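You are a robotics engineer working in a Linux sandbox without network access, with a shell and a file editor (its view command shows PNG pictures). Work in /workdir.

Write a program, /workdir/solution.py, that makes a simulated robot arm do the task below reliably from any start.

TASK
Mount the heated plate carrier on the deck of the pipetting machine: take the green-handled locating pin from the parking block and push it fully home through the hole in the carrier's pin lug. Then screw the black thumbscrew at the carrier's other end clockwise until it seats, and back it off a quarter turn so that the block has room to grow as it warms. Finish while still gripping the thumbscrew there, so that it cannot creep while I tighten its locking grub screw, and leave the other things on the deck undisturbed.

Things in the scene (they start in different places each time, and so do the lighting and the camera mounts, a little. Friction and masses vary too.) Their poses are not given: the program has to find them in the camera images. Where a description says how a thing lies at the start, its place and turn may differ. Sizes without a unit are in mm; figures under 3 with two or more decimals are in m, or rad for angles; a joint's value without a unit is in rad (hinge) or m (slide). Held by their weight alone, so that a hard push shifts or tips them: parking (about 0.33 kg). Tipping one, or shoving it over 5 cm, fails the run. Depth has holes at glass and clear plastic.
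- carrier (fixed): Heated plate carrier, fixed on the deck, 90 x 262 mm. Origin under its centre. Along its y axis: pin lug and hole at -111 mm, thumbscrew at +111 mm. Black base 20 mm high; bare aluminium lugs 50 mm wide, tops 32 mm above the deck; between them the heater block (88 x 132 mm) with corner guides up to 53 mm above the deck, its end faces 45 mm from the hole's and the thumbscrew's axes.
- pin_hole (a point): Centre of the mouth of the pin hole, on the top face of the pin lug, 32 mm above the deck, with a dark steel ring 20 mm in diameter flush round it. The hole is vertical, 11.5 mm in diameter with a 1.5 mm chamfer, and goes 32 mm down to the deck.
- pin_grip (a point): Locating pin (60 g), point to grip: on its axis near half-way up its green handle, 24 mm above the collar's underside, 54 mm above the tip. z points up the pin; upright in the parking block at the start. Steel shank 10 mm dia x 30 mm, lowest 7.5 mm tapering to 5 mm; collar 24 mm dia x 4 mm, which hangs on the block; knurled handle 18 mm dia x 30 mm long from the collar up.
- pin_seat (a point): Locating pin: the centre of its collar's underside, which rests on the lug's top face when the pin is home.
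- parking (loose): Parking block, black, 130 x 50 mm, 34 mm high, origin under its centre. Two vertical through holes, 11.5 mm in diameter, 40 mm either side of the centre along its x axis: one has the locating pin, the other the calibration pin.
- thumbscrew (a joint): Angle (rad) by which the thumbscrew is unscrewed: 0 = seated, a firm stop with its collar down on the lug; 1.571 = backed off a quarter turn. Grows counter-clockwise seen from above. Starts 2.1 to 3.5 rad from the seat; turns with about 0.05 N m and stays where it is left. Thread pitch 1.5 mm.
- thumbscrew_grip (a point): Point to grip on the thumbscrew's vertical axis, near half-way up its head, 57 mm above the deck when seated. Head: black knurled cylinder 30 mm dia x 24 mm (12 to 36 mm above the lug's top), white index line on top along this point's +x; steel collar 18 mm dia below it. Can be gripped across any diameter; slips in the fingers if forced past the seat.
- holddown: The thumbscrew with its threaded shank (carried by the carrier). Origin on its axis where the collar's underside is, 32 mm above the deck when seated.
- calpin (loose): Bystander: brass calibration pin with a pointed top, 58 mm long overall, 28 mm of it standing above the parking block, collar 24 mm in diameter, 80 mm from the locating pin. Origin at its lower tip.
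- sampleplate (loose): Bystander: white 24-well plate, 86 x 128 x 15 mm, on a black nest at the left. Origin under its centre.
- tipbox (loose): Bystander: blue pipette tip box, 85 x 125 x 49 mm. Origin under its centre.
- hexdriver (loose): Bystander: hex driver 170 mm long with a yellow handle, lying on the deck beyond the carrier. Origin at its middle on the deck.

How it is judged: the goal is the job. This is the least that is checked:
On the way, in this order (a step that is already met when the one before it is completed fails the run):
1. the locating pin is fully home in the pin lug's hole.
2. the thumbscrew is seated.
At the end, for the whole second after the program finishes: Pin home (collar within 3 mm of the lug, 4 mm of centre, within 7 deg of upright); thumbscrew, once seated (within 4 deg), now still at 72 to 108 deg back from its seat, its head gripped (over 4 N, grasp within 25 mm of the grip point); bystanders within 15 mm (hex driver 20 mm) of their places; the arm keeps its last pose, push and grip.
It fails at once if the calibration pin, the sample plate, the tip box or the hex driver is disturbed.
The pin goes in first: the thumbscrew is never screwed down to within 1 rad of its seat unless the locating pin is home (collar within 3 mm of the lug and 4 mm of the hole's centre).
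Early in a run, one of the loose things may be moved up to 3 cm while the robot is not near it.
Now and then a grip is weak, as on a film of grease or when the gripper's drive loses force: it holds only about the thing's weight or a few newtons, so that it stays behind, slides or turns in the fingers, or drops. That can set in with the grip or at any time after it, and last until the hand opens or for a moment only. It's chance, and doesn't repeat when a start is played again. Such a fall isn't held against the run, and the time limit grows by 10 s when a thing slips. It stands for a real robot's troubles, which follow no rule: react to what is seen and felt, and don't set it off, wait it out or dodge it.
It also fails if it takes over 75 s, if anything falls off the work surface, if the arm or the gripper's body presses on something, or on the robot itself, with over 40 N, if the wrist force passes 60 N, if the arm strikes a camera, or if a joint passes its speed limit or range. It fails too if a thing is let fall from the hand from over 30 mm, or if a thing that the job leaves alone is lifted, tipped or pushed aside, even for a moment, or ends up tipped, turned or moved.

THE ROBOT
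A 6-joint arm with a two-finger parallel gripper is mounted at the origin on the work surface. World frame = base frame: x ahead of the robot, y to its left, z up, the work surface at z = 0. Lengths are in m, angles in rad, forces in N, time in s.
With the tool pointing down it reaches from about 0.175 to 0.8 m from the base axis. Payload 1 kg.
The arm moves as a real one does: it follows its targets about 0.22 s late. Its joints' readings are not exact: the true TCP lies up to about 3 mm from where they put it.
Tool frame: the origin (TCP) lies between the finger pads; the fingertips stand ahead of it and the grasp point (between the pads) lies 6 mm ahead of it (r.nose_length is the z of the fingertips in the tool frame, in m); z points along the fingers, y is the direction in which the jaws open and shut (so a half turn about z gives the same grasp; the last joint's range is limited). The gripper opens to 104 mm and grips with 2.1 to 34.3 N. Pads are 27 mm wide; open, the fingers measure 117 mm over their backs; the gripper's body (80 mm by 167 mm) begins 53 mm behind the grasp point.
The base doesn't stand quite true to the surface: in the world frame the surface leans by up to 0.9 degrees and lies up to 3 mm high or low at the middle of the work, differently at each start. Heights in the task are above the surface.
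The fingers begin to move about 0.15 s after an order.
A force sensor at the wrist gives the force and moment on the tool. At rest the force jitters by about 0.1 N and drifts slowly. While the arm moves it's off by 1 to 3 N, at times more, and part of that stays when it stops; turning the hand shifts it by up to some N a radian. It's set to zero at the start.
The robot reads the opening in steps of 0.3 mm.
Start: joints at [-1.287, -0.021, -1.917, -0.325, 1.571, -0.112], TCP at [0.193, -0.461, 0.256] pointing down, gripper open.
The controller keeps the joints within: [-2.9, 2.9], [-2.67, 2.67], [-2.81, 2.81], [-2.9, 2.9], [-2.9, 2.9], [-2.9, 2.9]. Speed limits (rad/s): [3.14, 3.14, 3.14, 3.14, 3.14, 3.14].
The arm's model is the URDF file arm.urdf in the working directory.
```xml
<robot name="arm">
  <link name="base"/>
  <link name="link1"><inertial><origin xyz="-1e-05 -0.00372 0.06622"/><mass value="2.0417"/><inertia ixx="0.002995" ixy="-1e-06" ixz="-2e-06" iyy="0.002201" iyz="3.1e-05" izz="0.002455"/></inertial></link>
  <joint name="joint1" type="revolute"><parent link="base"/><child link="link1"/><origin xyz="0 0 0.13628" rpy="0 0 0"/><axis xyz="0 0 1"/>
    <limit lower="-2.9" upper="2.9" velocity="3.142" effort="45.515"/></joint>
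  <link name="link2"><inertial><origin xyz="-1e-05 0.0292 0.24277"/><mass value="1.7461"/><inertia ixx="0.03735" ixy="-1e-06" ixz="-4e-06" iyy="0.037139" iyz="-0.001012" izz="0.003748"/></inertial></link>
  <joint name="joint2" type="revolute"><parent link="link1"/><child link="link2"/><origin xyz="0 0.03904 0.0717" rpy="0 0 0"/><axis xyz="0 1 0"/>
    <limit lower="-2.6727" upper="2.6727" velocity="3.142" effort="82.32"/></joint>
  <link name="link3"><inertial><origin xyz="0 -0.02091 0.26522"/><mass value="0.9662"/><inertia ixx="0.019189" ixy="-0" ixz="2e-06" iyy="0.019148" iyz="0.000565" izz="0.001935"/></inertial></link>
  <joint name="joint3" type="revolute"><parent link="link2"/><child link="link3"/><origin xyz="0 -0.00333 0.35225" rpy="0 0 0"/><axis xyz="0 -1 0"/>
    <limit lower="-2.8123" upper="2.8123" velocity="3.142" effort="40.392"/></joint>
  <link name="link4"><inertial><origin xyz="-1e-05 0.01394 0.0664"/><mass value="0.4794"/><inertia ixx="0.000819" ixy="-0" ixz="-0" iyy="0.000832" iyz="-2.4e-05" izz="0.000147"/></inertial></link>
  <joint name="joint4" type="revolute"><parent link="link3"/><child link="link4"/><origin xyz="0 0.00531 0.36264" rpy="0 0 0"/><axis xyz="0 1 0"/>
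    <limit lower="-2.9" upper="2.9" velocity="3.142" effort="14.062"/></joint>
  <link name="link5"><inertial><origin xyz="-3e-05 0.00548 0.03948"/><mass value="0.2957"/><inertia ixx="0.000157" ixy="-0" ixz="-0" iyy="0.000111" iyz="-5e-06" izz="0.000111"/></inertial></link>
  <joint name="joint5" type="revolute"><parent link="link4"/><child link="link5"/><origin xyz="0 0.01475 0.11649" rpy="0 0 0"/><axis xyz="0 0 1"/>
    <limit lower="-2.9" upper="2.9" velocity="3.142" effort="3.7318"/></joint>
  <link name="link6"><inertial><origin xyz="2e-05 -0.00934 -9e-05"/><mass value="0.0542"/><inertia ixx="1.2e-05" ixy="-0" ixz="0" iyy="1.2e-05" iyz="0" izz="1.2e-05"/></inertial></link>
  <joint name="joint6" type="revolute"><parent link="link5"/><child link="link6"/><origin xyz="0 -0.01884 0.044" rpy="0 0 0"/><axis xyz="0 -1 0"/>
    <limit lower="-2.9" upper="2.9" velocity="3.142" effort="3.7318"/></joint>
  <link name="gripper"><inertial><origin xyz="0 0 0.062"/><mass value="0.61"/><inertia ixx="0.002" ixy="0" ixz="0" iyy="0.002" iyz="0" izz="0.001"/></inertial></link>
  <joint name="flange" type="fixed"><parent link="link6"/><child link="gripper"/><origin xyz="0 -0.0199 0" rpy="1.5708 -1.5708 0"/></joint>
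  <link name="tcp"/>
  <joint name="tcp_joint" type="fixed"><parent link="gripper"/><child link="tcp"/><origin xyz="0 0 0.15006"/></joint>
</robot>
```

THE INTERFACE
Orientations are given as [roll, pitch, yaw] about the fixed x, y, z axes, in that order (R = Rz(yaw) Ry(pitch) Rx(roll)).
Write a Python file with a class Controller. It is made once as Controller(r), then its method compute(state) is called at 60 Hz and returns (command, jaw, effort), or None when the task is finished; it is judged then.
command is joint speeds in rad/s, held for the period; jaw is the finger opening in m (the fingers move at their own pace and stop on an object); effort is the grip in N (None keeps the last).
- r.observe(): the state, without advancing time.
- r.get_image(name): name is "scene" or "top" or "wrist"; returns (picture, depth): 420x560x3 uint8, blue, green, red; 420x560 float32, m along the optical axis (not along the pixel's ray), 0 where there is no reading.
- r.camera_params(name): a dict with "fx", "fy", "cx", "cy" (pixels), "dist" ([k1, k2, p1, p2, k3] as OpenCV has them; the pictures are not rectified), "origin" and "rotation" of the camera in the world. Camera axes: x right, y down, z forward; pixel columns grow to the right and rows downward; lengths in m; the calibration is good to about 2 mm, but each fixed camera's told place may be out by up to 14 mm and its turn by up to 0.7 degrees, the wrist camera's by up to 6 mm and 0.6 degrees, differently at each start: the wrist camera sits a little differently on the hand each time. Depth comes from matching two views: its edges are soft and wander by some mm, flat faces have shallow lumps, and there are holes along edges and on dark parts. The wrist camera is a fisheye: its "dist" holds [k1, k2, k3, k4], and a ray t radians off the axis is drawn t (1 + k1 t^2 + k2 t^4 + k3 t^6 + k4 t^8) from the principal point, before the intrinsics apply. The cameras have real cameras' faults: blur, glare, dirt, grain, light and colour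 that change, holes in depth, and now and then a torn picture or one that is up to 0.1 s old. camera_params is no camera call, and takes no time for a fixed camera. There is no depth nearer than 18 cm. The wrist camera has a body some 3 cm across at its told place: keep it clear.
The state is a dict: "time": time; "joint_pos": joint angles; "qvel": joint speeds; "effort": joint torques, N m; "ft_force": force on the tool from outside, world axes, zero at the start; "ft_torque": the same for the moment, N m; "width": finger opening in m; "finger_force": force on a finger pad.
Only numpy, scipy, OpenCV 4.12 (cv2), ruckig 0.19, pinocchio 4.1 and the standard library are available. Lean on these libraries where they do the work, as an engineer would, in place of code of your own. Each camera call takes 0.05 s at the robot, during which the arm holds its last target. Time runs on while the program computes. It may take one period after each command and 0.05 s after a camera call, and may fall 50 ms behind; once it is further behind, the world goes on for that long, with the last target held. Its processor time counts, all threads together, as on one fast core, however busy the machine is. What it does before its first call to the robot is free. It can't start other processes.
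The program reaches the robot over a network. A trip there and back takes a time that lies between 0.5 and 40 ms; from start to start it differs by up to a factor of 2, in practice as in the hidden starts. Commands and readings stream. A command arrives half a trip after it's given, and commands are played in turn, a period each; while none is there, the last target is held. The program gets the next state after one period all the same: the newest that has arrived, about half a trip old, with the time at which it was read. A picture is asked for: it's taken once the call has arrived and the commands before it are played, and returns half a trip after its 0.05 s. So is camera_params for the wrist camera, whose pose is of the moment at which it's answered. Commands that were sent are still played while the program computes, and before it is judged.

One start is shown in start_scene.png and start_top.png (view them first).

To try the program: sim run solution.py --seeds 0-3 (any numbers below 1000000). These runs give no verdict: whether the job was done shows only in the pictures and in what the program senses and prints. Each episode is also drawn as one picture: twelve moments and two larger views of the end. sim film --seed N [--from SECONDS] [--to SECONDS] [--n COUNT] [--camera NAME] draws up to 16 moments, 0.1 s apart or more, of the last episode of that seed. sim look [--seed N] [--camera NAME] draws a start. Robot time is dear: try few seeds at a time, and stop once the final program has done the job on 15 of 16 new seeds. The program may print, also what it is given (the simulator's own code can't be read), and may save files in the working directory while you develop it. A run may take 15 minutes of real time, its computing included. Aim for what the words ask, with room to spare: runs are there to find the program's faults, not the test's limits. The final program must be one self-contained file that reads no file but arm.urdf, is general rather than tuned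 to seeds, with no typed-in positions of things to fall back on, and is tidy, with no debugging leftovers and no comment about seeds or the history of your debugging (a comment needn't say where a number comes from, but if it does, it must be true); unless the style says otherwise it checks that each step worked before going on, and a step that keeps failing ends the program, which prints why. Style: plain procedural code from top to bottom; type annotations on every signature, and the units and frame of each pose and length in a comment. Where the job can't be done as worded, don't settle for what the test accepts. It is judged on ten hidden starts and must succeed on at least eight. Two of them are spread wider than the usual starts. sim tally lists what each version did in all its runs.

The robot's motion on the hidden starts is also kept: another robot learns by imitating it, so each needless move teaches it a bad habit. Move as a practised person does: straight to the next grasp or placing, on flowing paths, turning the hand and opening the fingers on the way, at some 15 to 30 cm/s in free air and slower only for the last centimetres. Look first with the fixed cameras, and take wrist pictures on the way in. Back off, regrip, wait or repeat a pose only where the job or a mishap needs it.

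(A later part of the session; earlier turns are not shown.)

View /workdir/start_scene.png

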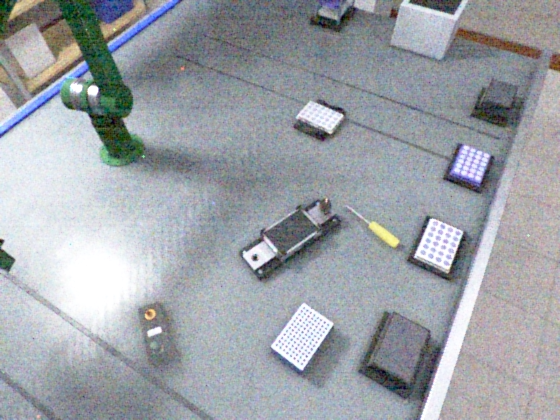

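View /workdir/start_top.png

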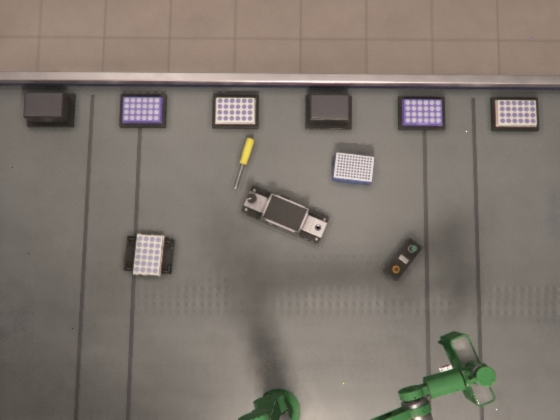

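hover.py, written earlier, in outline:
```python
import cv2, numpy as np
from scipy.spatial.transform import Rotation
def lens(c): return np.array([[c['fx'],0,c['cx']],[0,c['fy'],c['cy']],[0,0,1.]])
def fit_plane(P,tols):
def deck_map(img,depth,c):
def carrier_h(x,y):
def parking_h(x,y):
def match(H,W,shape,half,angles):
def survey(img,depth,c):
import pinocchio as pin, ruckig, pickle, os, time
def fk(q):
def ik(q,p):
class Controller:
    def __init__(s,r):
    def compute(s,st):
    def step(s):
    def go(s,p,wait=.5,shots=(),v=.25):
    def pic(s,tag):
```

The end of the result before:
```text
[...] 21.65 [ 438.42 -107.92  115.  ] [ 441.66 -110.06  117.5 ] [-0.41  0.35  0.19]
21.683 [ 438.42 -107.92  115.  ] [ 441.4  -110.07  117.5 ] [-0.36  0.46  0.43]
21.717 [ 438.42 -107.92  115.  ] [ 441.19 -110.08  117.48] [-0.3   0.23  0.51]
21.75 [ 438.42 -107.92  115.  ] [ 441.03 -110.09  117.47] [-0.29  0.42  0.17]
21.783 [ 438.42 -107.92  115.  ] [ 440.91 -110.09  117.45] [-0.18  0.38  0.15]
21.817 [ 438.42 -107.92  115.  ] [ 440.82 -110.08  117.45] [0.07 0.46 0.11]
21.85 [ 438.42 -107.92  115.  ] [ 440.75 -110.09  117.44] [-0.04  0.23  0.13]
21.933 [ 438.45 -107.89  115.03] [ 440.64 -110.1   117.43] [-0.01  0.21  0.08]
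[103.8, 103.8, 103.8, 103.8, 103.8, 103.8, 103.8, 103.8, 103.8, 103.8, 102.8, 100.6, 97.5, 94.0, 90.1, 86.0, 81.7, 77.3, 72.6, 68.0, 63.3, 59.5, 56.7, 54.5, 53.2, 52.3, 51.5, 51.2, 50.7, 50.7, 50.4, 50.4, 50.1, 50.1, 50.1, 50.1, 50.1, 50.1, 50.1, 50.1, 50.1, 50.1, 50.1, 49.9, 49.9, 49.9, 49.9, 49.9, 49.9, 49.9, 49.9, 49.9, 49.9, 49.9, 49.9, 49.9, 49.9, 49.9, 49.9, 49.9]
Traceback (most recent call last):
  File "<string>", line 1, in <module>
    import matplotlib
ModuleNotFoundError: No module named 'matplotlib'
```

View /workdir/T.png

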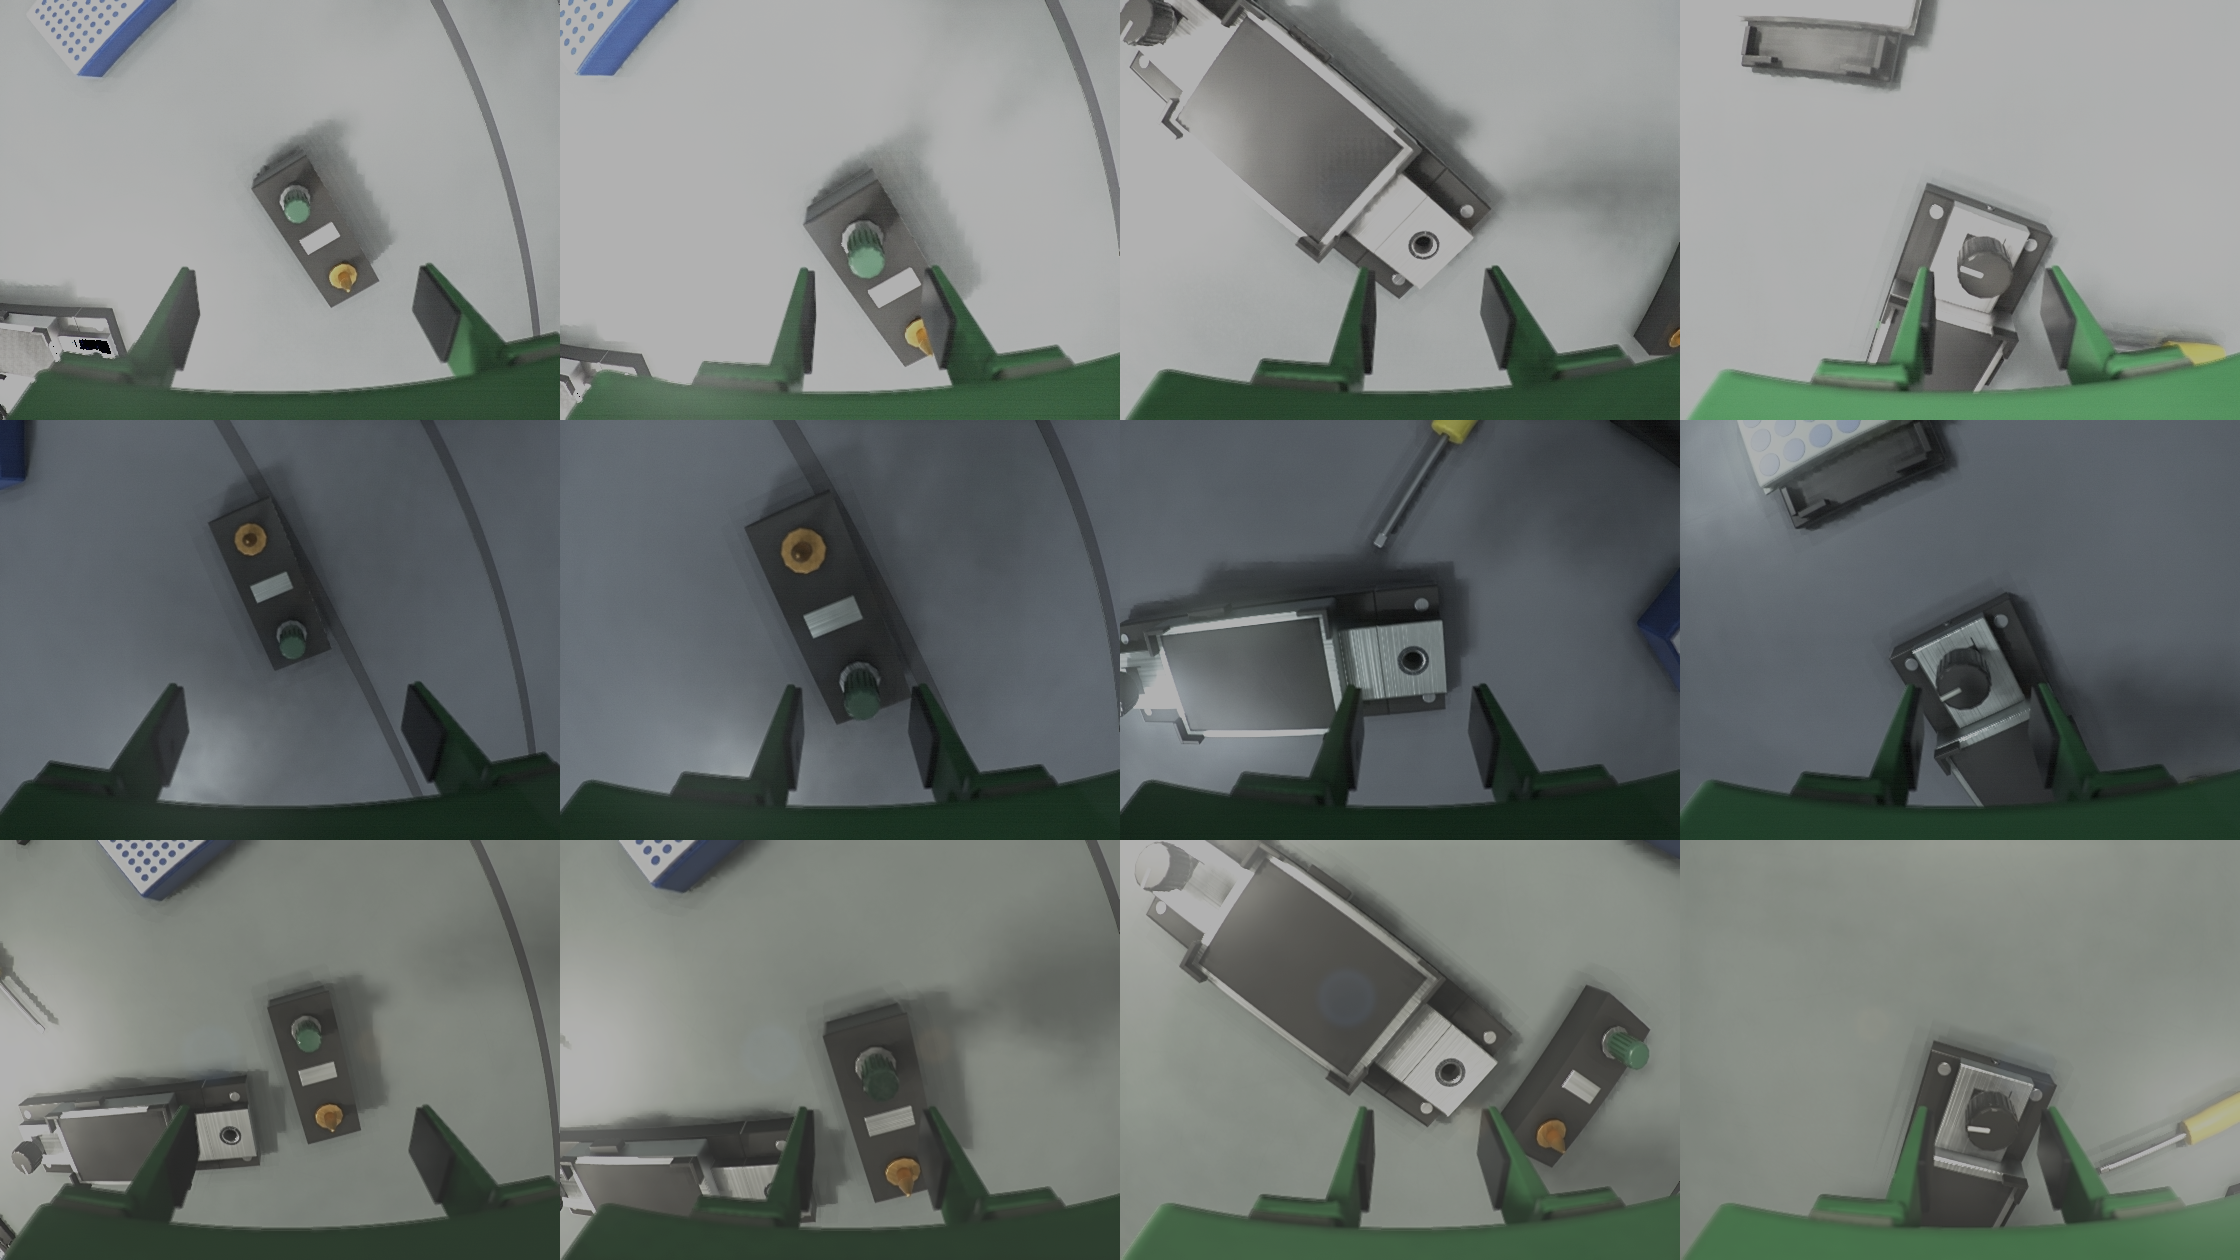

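```bash
cd /workdir; cat > a1.py <<'E'
import pickle,cv2,numpy as np,pinocchio as pin
from hover import fk,lens,fit_plane
from scipy.spatial.transform import Rotation as R
np.set_printoptions(precision=2,suppress=True,linewidth=170)
o=pickle.load(open('d/h445.pkl','rb'))
log=o['log']
for s,q,j in log[0:260:6]: print(round(s['time'],3),(s['joint_pos']-q)*1000,s['effort'])
L=[];Z=[]
for k in (529,445,574):
    o=pickle.load(open(f'd/h{k}.pkl','rb'));c=o['cw']
    C=fk(o['pics'][0][3]['joint_pos']).inverse()*pin.SE3(R.from_euler('xyz',c['rotation']).as_matrix(),c['origin'])
    uv=np.stack(np.meshgrid(np.arange(560.),np.arange(420.)),-1)
    ray=np.dstack([cv2.fisheye.undistortPoints(uv,lens(c),c['dist']),np.ones((420,560))])
    row=[]
    for i,(tag,(im,d),a,b,n) in enumerate(o['pics']):
        T=fk(b['joint_pos'])*C
        P=(ray*d[...,None])@T.rotation.T+T.translation
        Q=P[d>0][::7];pl=fit_plane(Q,(.02,.008,.004,.003))
        h=P[...,2]-P[...,:2]@pl[:2]-pl[2]
        t=fk(b['joint_pos']).translation
        print(k,tag,t*1000,'slope deg',np.degrees(pl[:2]),'z',round((pl[:2]@t[:2]+pl[2])*1000,2),'sd',round(h[(d>0)&(abs(h)<.004)].std()*1000,2))
        if i in(1,3,5,17):
            x=cv2.applyColorMap(np.clip((h+.005)/.08*255,0,255).astype('u1'),cv2.COLORMAP_TURBO);x[d==0]=0;row.append(x)
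    L.append(np.hstack(row))
    Z.append(np.hstack([cv2.resize(o['pics'][i][1][0][170:340,220:390],None,fx=3,fy=3,interpolation=cv2.INTER_CUBIC) for i in (3,5,16,17)]))
cv2.imwrite('T.png',np.vstack(L));cv2.imwrite('S.png',np.vstack(Z))
E
python a1.py
```

View /workdir/T.png

View /workdir/S.png

```text
0.0 [ 0.66  2.06  4.37  7.38 -1.74  0.67] [  0.14 -10.55  10.16  -1.86   0.04   0.01]
0.325 [-2.    0.43  4.17  7.58 -1.5   1.52] [  0.2  -10.84   9.22  -2.11   0.07  -0.02]
0.425 [-15.59  -7.62   2.81   8.45  -0.38   5.9 ] [  0.95 -10.14   8.08  -2.04   0.08  -0.07]
0.525 [-39.9  -24.17  -1.4   15.93   0.34  14.07] [ 1.12 -6.49  7.74 -1.99  0.1  -0.08]
0.625 [-67.66 -43.9  -10.07  26.39   0.81  25.03] [ 1.26 -6.53  8.64 -1.98  0.1  -0.05]
0.725 [-87.46 -60.97 -22.84  34.35   1.23  35.49] [ 1.16 -7.09 10.28 -2.11  0.1  -0.07]
0.825 [-96.17 -73.42 -33.43  37.01   1.43  43.53] [ 1.   -7.18 10.03 -2.04  0.1  -0.06]
0.925 [-98.09 -82.49 -43.34  36.38   1.59  48.66] [ 0.87 -7.56 10.01 -2.06  0.07 -0.06]
1.025 [-96.71 -89.52 -53.16  33.68   1.66  52.75] [ 0.79 -7.95  9.97 -2.04  0.08 -0.06]
1.125 [-93.81 -95.25 -62.88  29.74   1.69  56.02] [ 0.77 -8.35  9.91 -2.05  0.05 -0.06]
1.225 [ -90.29 -100.12  -72.62   24.91    1.72   58.92] [ 0.75 -8.76  9.86 -2.06  0.06 -0.06]
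1.325 [ -85.32 -102.85  -81.03   19.21    1.71   60.56] [ 0.75 -9.23  9.83 -2.05  0.05 -0.05]
1.425 [-73.82 -95.83 -80.79  12.47   1.8   56.55] [ 0.65 -9.8   9.79 -2.05  0.06 -0.06]
1.525 [-54.4  -75.78 -67.33   6.09   5.4   44.91] [  0.57 -10.51   9.74  -2.05   0.02  -0.06]
1.625 [-28.8  -48.31 -44.81   1.33   4.93  28.  ] [  0.58 -11.09   9.71  -2.07   0.03  -0.06]
1.725 [-10.77 -24.58 -23.76  -1.81   4.9   13.87] [  0.11 -11.33   9.75  -2.1   -0.08  -0.07]
1.825 [ -2.6  -11.25 -11.06  -3.54   3.61   5.99] [  0.42 -11.25   9.7   -2.08  -0.08  -0.05]
1.925 [ 0.37 -5.   -4.83 -4.37  2.83  2.36] [  0.61 -11.14   9.7   -2.07  -0.05  -0.07]
2.025 [ 1.05 -2.29 -2.08 -4.71  2.45  0.89] [  0.62 -11.09   9.71  -2.07  -0.08  -0.07]
2.125 [ 0.06 -1.07 -0.88 -4.89  2.21  0.3 ] [  0.63 -11.07   9.71  -2.07  -0.07  -0.05]
2.275 [-1.62 -0.44 -0.15 -4.9   1.07  0.07] [  0.87 -11.09   9.7   -2.05   0.04  -0.05]
2.375 [-0.3  -2.78  2.39 -0.01  0.47  0.07] [  0.8  -11.05   9.71  -2.07   0.03  -0.07]
2.475 [  0.75 -12.95  12.35  19.28  -0.2    0.09] [  0.7  -10.85   8.7   -2.05   0.07  -0.07]
2.575 [  1.48 -28.04  26.42  44.82   0.46   0.08] [  0.69 -10.13   6.82  -1.9    0.07  -0.04]
2.675 [  1.92 -38.64  31.51  61.41   0.93   0.06] [  0.69 -10.55   7.11  -1.99   0.07  -0.03]
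2.775 [  2.13 -37.46  26.89  57.87   1.19   0.09] [  0.72 -11.12   7.32  -2.08   0.07  -0.04]
2.875 [  2.13 -24.72  16.53  36.77   1.39   0.06] [  0.73 -11.76   7.53  -2.14   0.05  -0.03]
2.975 [  2.16 -12.04   7.81  16.15   1.52   0.1 ] [  0.75 -11.96   7.52  -2.15   0.05  -0.03]
3.075 [ 2.16 -5.28  3.5   4.33  1.58  0.07] [  0.76 -11.72   7.31  -2.11   0.06  -0.03]
3.175 [ 2.17 -2.35  1.73 -1.21  1.59  0.09] [  0.75 -11.51   7.17  -2.08   0.05  -0.03]
3.275 [ 2.16 -1.12  0.93 -3.56  1.52  0.09] [  0.74 -11.41   7.12  -2.07   0.07  -0.02]
3.375 [ 2.18 -0.59  0.52 -4.54  1.35  0.1 ] [  0.72 -11.4    7.08  -2.06   0.07  -0.02]
3.525 [ 2.15 -0.43  0.32 -4.73  1.29  0.09] [  0.74 -11.39   7.08  -2.06   0.07   0.  ]
3.625 [ 2.16 -4.68  2.57  1.81  1.44  0.09] [  0.71 -11.31   7.05  -2.05   0.07  -0.  ]
3.725 [  2.15 -17.11   8.77  19.94   1.56   0.08] [  0.7  -10.96   6.84  -2.01   0.06   0.02]
3.825 [  2.16 -28.81  13.58  36.08   1.61   0.09] [  0.7  -10.86   6.74  -1.98   0.05   0.01]
3.925 [  2.15 -29.97  12.89  37.3    1.67   0.08] [  0.71 -11.23   6.86  -2.02   0.06   0.01]
4.025 [  2.16 -19.45   7.77  22.97   1.68   0.11] [  0.7  -11.81   7.05  -2.11   0.05   0.03]
4.125 [ 2.18 -9.29  3.44  8.94  1.71  0.08] [  0.68 -12.02   7.07  -2.14   0.07   0.03]
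4.225 [ 2.15 -4.03  1.51  1.12  1.72  0.07] [  0.68 -11.83   6.9   -2.1    0.06   0.02]
4.325 [ 2.16 -1.77  0.77 -2.56  1.75  0.08] [  0.68 -11.68   6.82  -2.07   0.08   0.02]
4.425 [ 2.16 -0.86  0.44 -4.07  1.77  0.09] [  0.66 -11.62   6.8   -2.08   0.05   0.04]
4.525 [ 2.14 -0.43  0.28 -4.71  1.75  0.08] [  0.68 -11.6    6.78  -2.07   0.06   0.05]
4.683 [ 2.14  0.68 -0.15 -6.2   1.73  0.08] [  0.64 -11.6    6.77  -2.07   0.08   0.04]
529 start [ 193.42 -458.86  252.83] slope deg [0.41 0.7 ] z 2.68 sd 0.91
529 pin [ 530.4  -260.82  182.67] slope deg [0.17 0.93] z 4.23 sd 0.81
529 pin [ 530.86 -260.75  132.77] slope deg [0.15 0.94] z 4.12 sd 0.75
529 pin [ 530.9  -260.78  102.65] slope deg [0.17 0.93] z 4.09 sd 0.72
529 hole [487.37   6.79 152.53] slope deg [-0.22  0.89] z 6.19 sd 0.77
529 hole [487.48   7.01 117.59] slope deg [-0.21  0.89] z 6.12 sd 0.73
529 cal [487.41   6.93 117.43] slope deg [0.66 0.45] z 6.11 sd 0.72
529 cal [487.43   7.04 117.43] slope deg [0.39 0.94] z 6.12 sd 0.74
529 cal [487.39   7.17 117.34] slope deg [-0.41  0.35] z 6.2 sd 0.72
529 cal [487.37   7.05 117.33] slope deg [-0.06 -0.03] z 6.2 sd 0.75
529 still [547.26   6.92 117.39] slope deg [-0.22  0.89] z 6.32 sd 0.75
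529 mov [545.2    7.1  117.17] slope deg [-0.23  0.9 ] z 6.12 sd 0.75
529 mov [530.08   7.52 117.31] slope deg [-0.22  0.89] z 6.38 sd 0.74
529 mov [507.2    7.45 117.54] slope deg [-0.22  0.88] z 6.29 sd 0.75
529 mov [482.54   7.45 117.64] slope deg [-0.22  0.88] z 6.25 sd 0.74
529 still [407.56   7.14 117.41] slope deg [-0.2   0.89] z 5.96 sd 0.71
529 screw [577.77 210.36 152.54] slope deg [-0.4   0.36] z 8.2 sd 0.76
529 screw [578.13 210.54 117.73] slope deg [-0.4   0.36] z 8.07 sd 0.72
529 screw [578.1  210.61 102.61] slope deg [-0.4   0.36] z 8.08 sd 0.71
445 start [ 191.19 -460.94  254.7 ] slope deg [-0.62  0.09] z 5.47 sd 0.9
445 pin [ 445.26 -429.62  180.95] slope deg [-0.89 -0.03] z 2.69 sd 0.81
445 pin [ 447.42 -427.73  131.12] slope deg [-0.76  0.08] z 2.84 sd 0.76
445 pin [ 447.47 -427.66  101.06] slope deg [-0.76  0.08] z 3.0 sd 0.73
445 hole [677.42  13.65 150.96] slope deg [-0.86  0.03] z -0.47 sd 0.8
445 hole [677.61  13.82 116.08] slope deg [-0.86  0.03] z -0.38 sd 0.76
445 cal [677.55  13.65 115.89] slope deg [-0.33  0.12] z -0.15 sd 0.75
445 cal [677.56  13.82 115.88] slope deg [-0.6   0.24] z -0.2 sd 0.74
445 cal [677.5   14.   115.77] slope deg [-0.76 -0.27] z -0.27 sd 0.74
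445 cal [677.51  13.9  115.78] slope deg [-0.49 -0.33] z -0.2 sd 0.74
445 still [737.46  13.83 115.83] slope deg [-0.85  0.03] z -0.87 sd 0.76
445 mov [735.08  13.91 114.73] slope deg [-0.92  0.03] z -1.61 sd 0.76
445 mov [720.35  13.66 115.13] slope deg [-0.86  0.03] z -0.62 sd 0.76
445 mov [697.61  13.59 115.39] slope deg [-0.85  0.03] z -0.51 sd 0.76
445 mov [672.97  13.59 115.52] slope deg [-0.83  0.03] z -0.28 sd 0.76
445 still [597.69  13.92 115.86] slope deg [-0.85  0.04] z 0.58 sd 0.74
445 screw [593.76 219.46 150.82] slope deg [-0.76 -0.22] z 0.36 sd 0.77
445 screw [593.89 219.77 116.09] slope deg [-0.76 -0.23] z 0.45 sd 0.73
445 screw [593.83 219.82 100.99] slope deg [-0.75 -0.23] z 0.55 sd 0.72
574 start [ 193.45 -458.85  252.85] slope deg [-0.09  0.41] z -7.63 sd 0.91
574 pin [ 575.6  -219.68  182.71] slope deg [0.07 0.34] z -3.62 sd 0.83
574 pin [ 576.03 -219.58  132.8 ] slope deg [0.07 0.35] z -3.43 sd 0.76
574 pin [ 576.09 -219.58  102.68] slope deg [0.08 0.35] z -3.24 sd 0.73
574 hole [ 520.53 -110.29  152.59] slope deg [0.28 0.28] z -2.62 sd 0.79
574 hole [ 520.6  -110.15  117.65] slope deg [0.29 0.27] z -2.43 sd 0.76
574 cal [ 520.52 -110.2   117.48] slope deg [0.09 0.75] z -2.48 sd 0.75
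574 cal [ 520.55 -110.11  117.47] slope deg [0.03 0.46] z -2.47 sd 0.75
574 cal [ 520.51 -109.98  117.35] slope deg [0.53 0.41] z -2.36 sd 0.74
574 cal [ 520.48 -110.09  117.36] slope deg [0.55 0.69] z -2.33 sd 0.76
574 still [ 580.38 -110.15  117.43] slope deg [0.29 0.28] z -2.04 sd 0.76
574 mov [ 578.38 -109.73  117.06] slope deg [0.26 0.29] z -2.35 sd 0.76
574 mov [ 562.42 -109.74  117.24] slope deg [0.3  0.28] z -2.04 sd 0.76
574 mov [ 540.16 -109.92  117.47] slope deg [0.29 0.27] z -2.2 sd 0.76
574 mov [ 515.71 -109.97  117.55] slope deg [0.29 0.27] z -2.34 sd 0.76
574 still [ 440.66 -110.09  117.43] slope deg [0.29 0.26] z -2.77 sd 0.74
574 screw [604.    96.28 152.55] slope deg [0.55 0.49] z -0.02 sd 0.77
574 screw [604.36  96.47 117.76] slope deg [0.56 0.51] z 0.12 sd 0.74
574 screw [604.35  96.53 102.62] slope deg [0.56 0.51] z 0.22 sd 0.72
```

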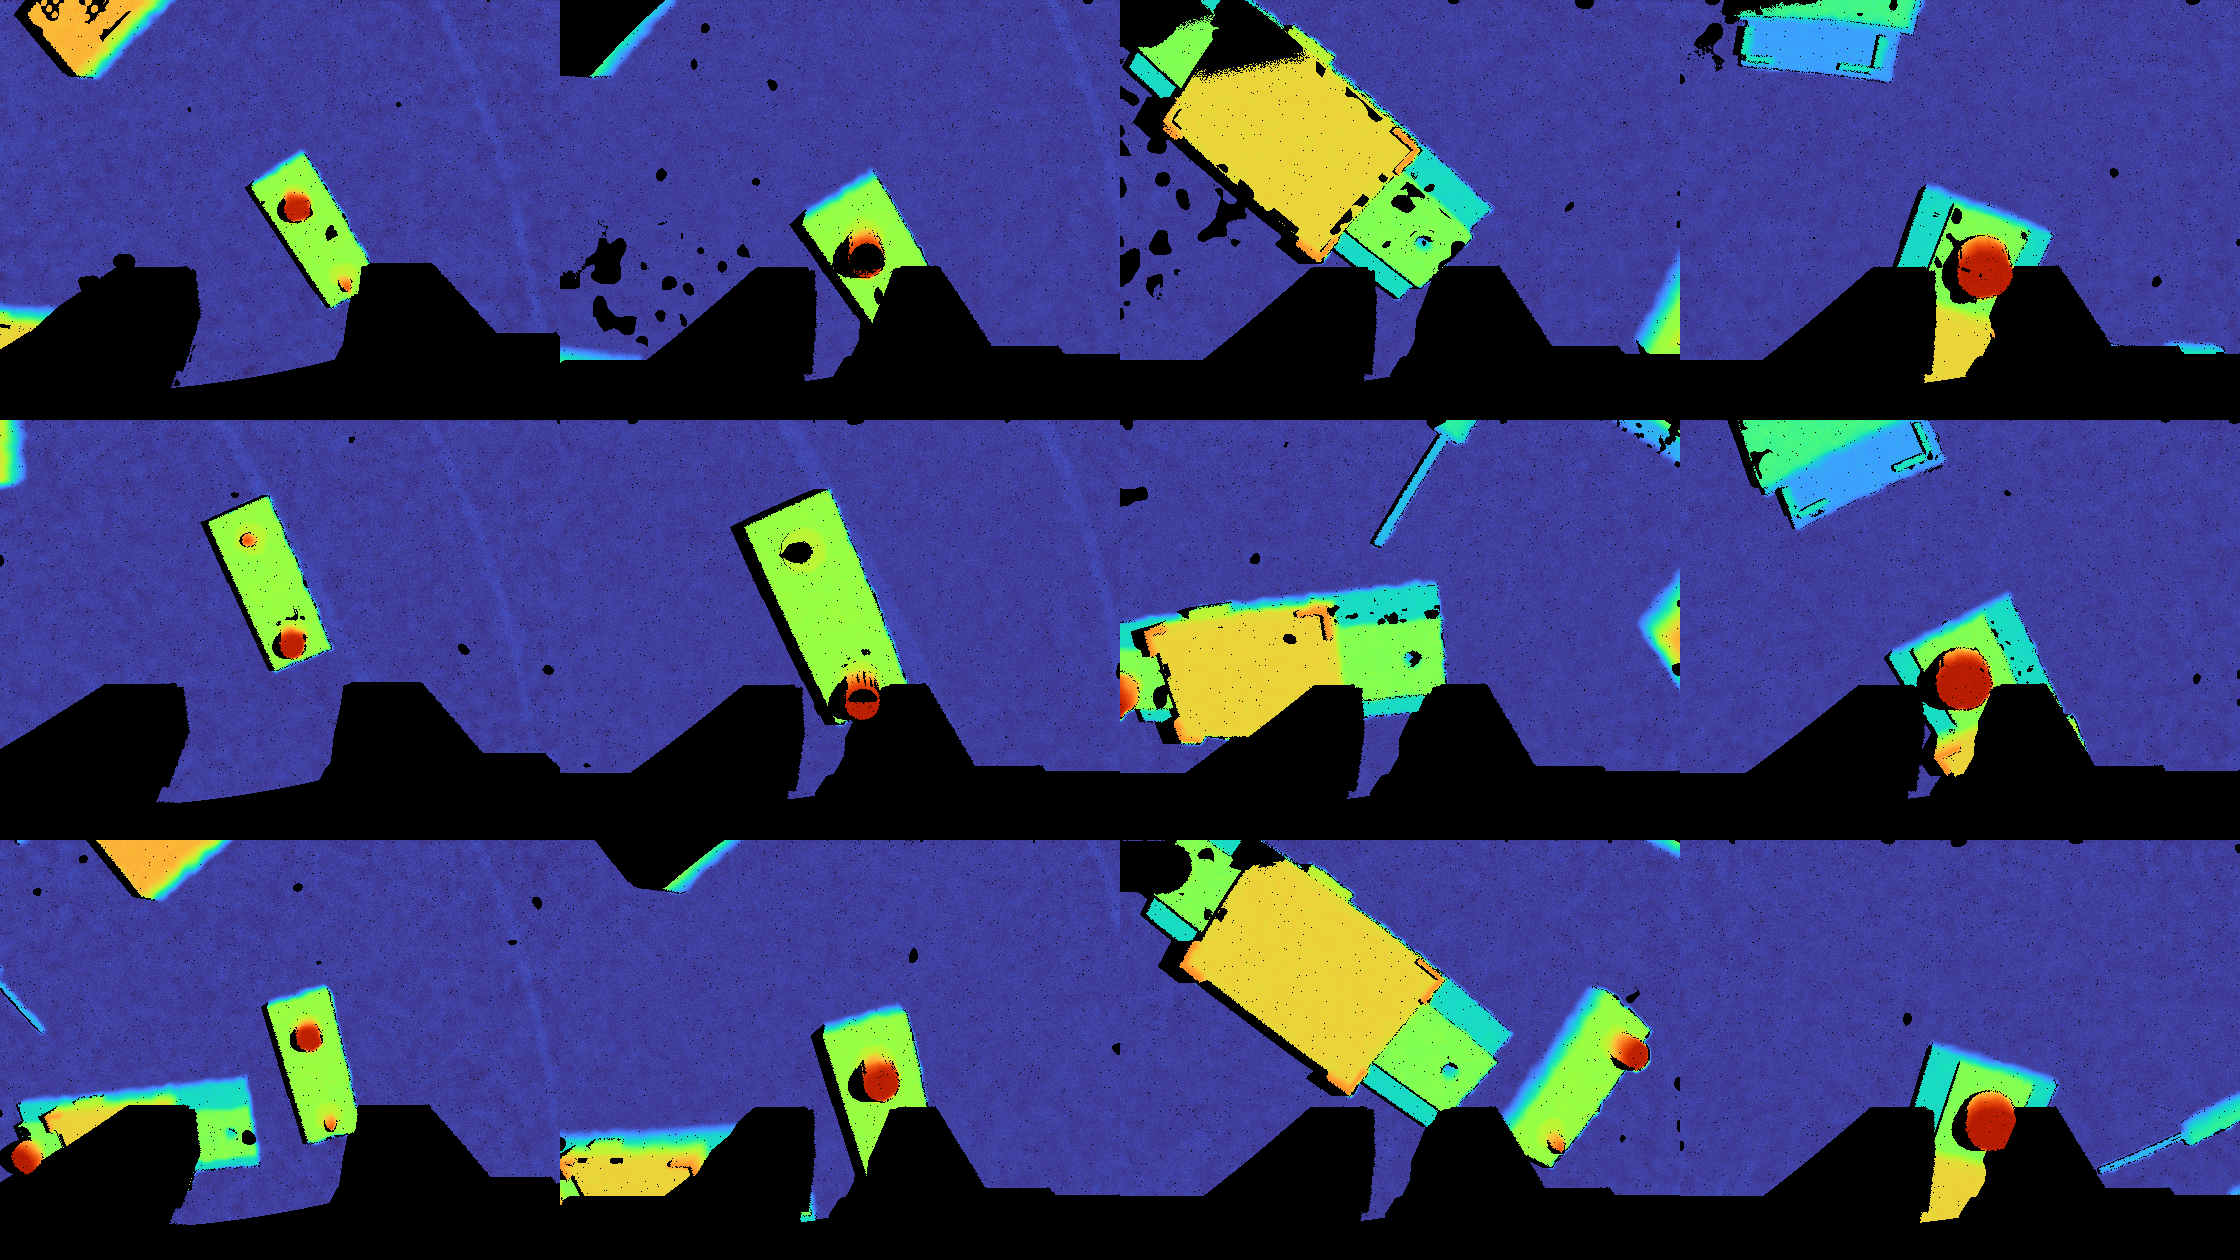

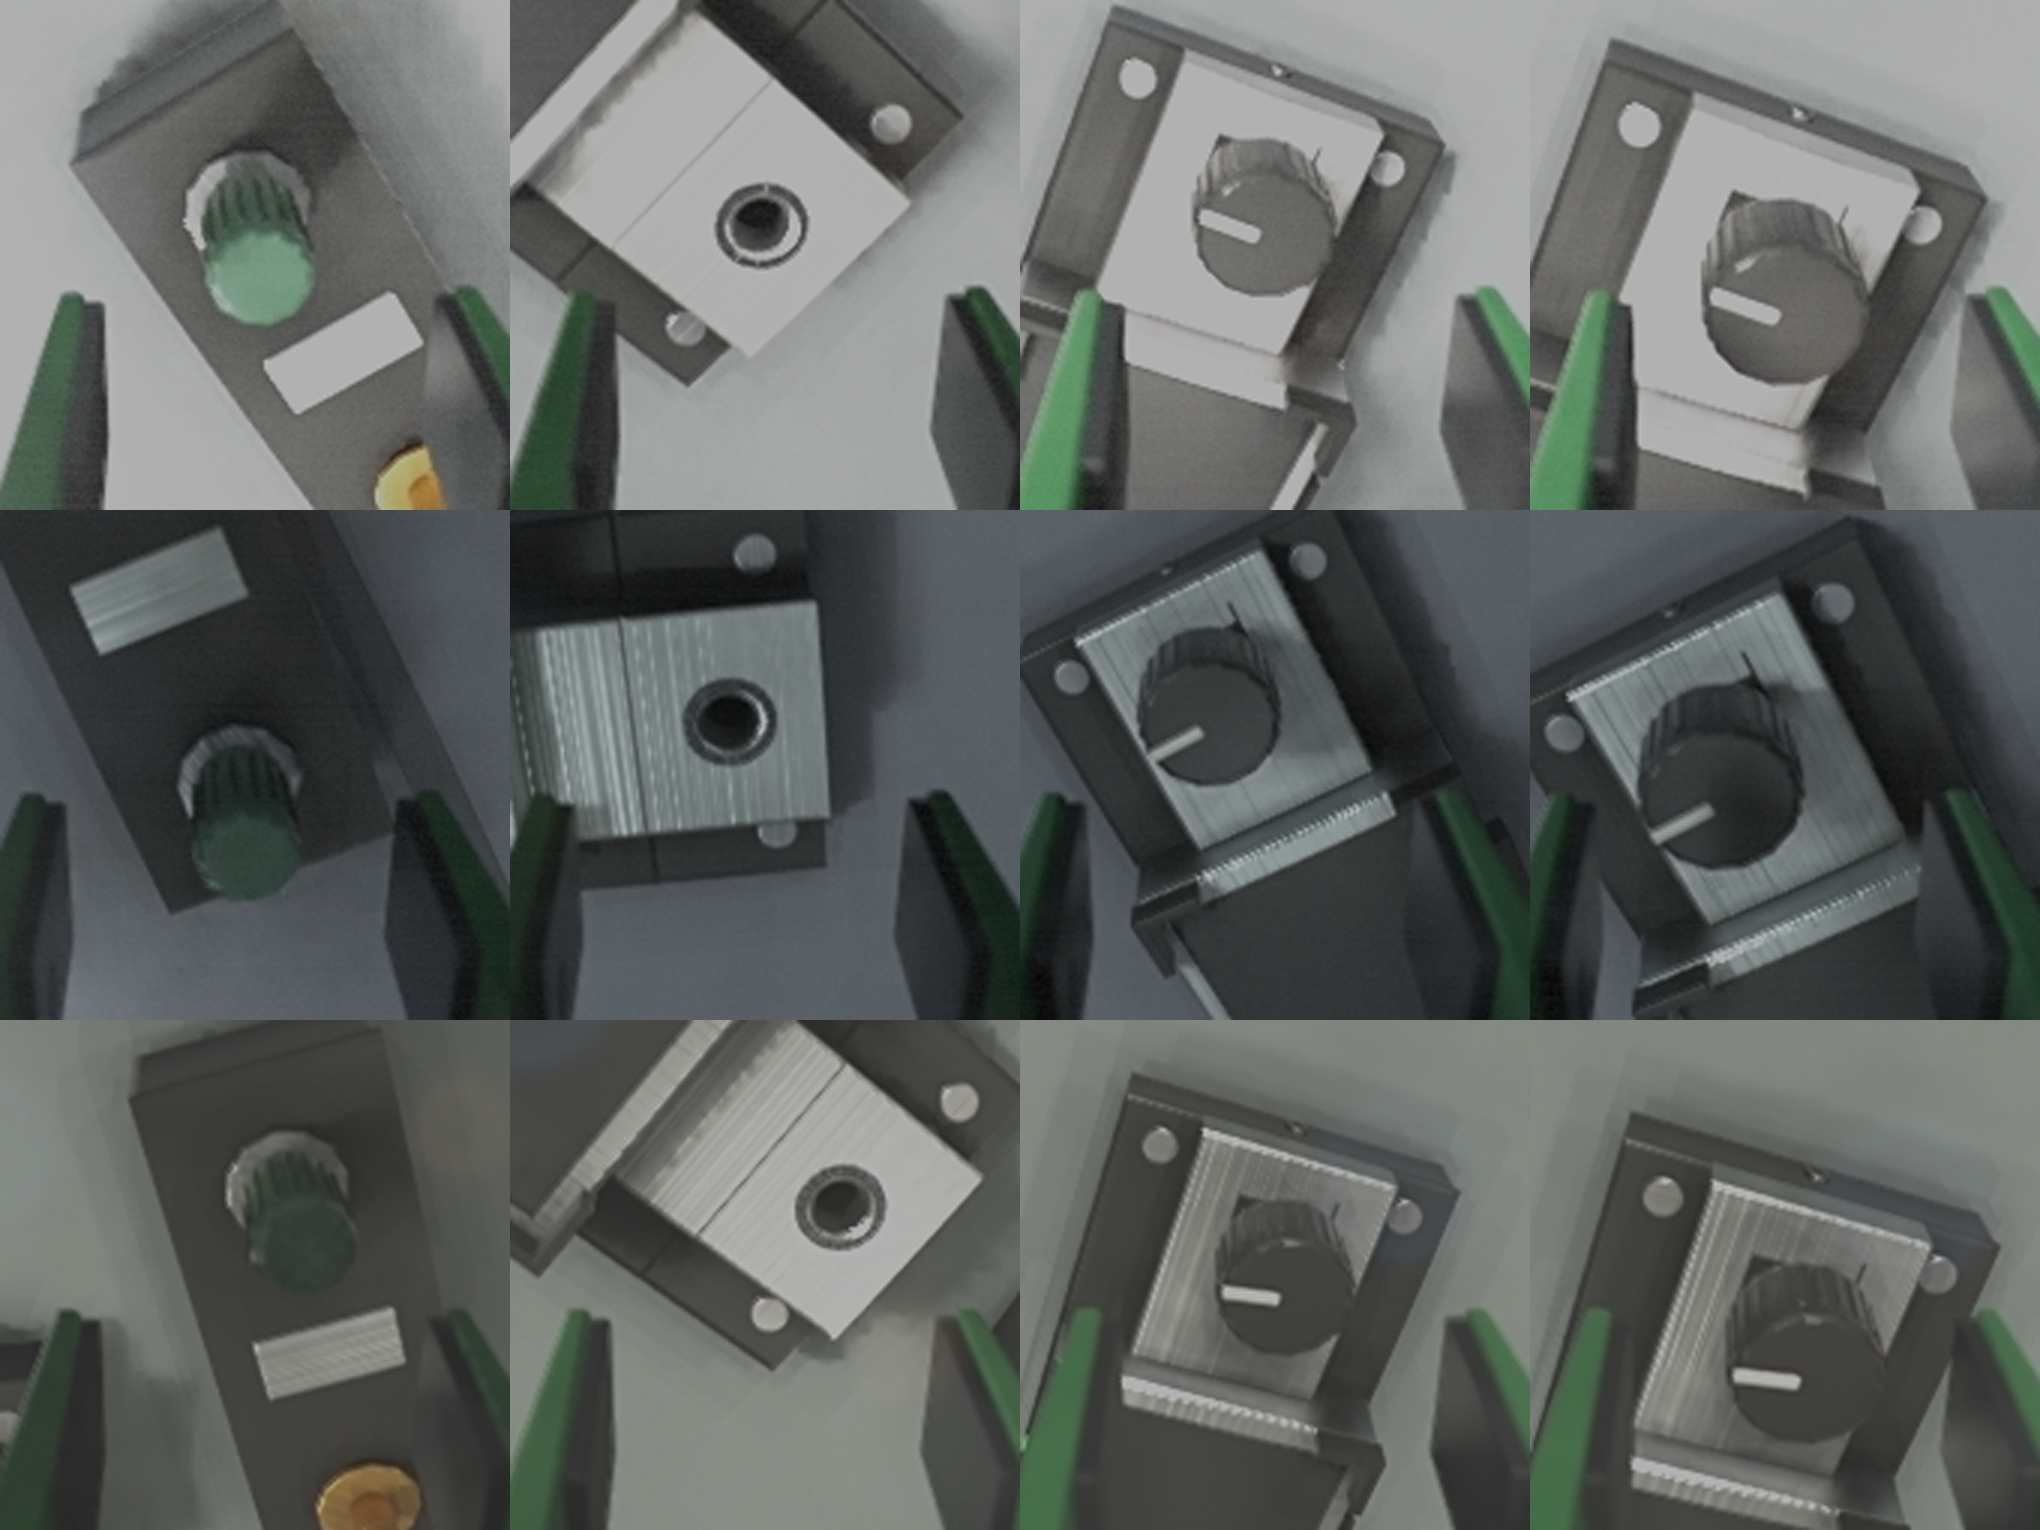

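```bash
cd /workdir; cat > a2.py <<'E'
import pickle,cv2,numpy as np
Z=[]
for k in (0,1,2,3):
    im=pickle.load(open(f'd/g{k}.pkl','rb'))['wrist'][0][0]
    f=im.astype('f4');g=f[...,1]-(f[...,0]+f[...,2])/2
    g=cv2.cvtColor(np.clip((g+5)/(np.percentile(g,95)+10)*255,0,255).astype('u1'),8)
    b=np.clip(f*200/np.percentile(f,90),0,255).astype('u1')
    Z.append(np.hstack([cv2.resize(x[250:400,a:a+130],None,fx=3.6,fy=3.6,interpolation=cv2.INTER_CUBIC) for x in(b,g) for a in (100,395)]))
cv2.imwrite('S.png',np.vstack(Z))
E
python a2.py
```

View /workdir/S.png

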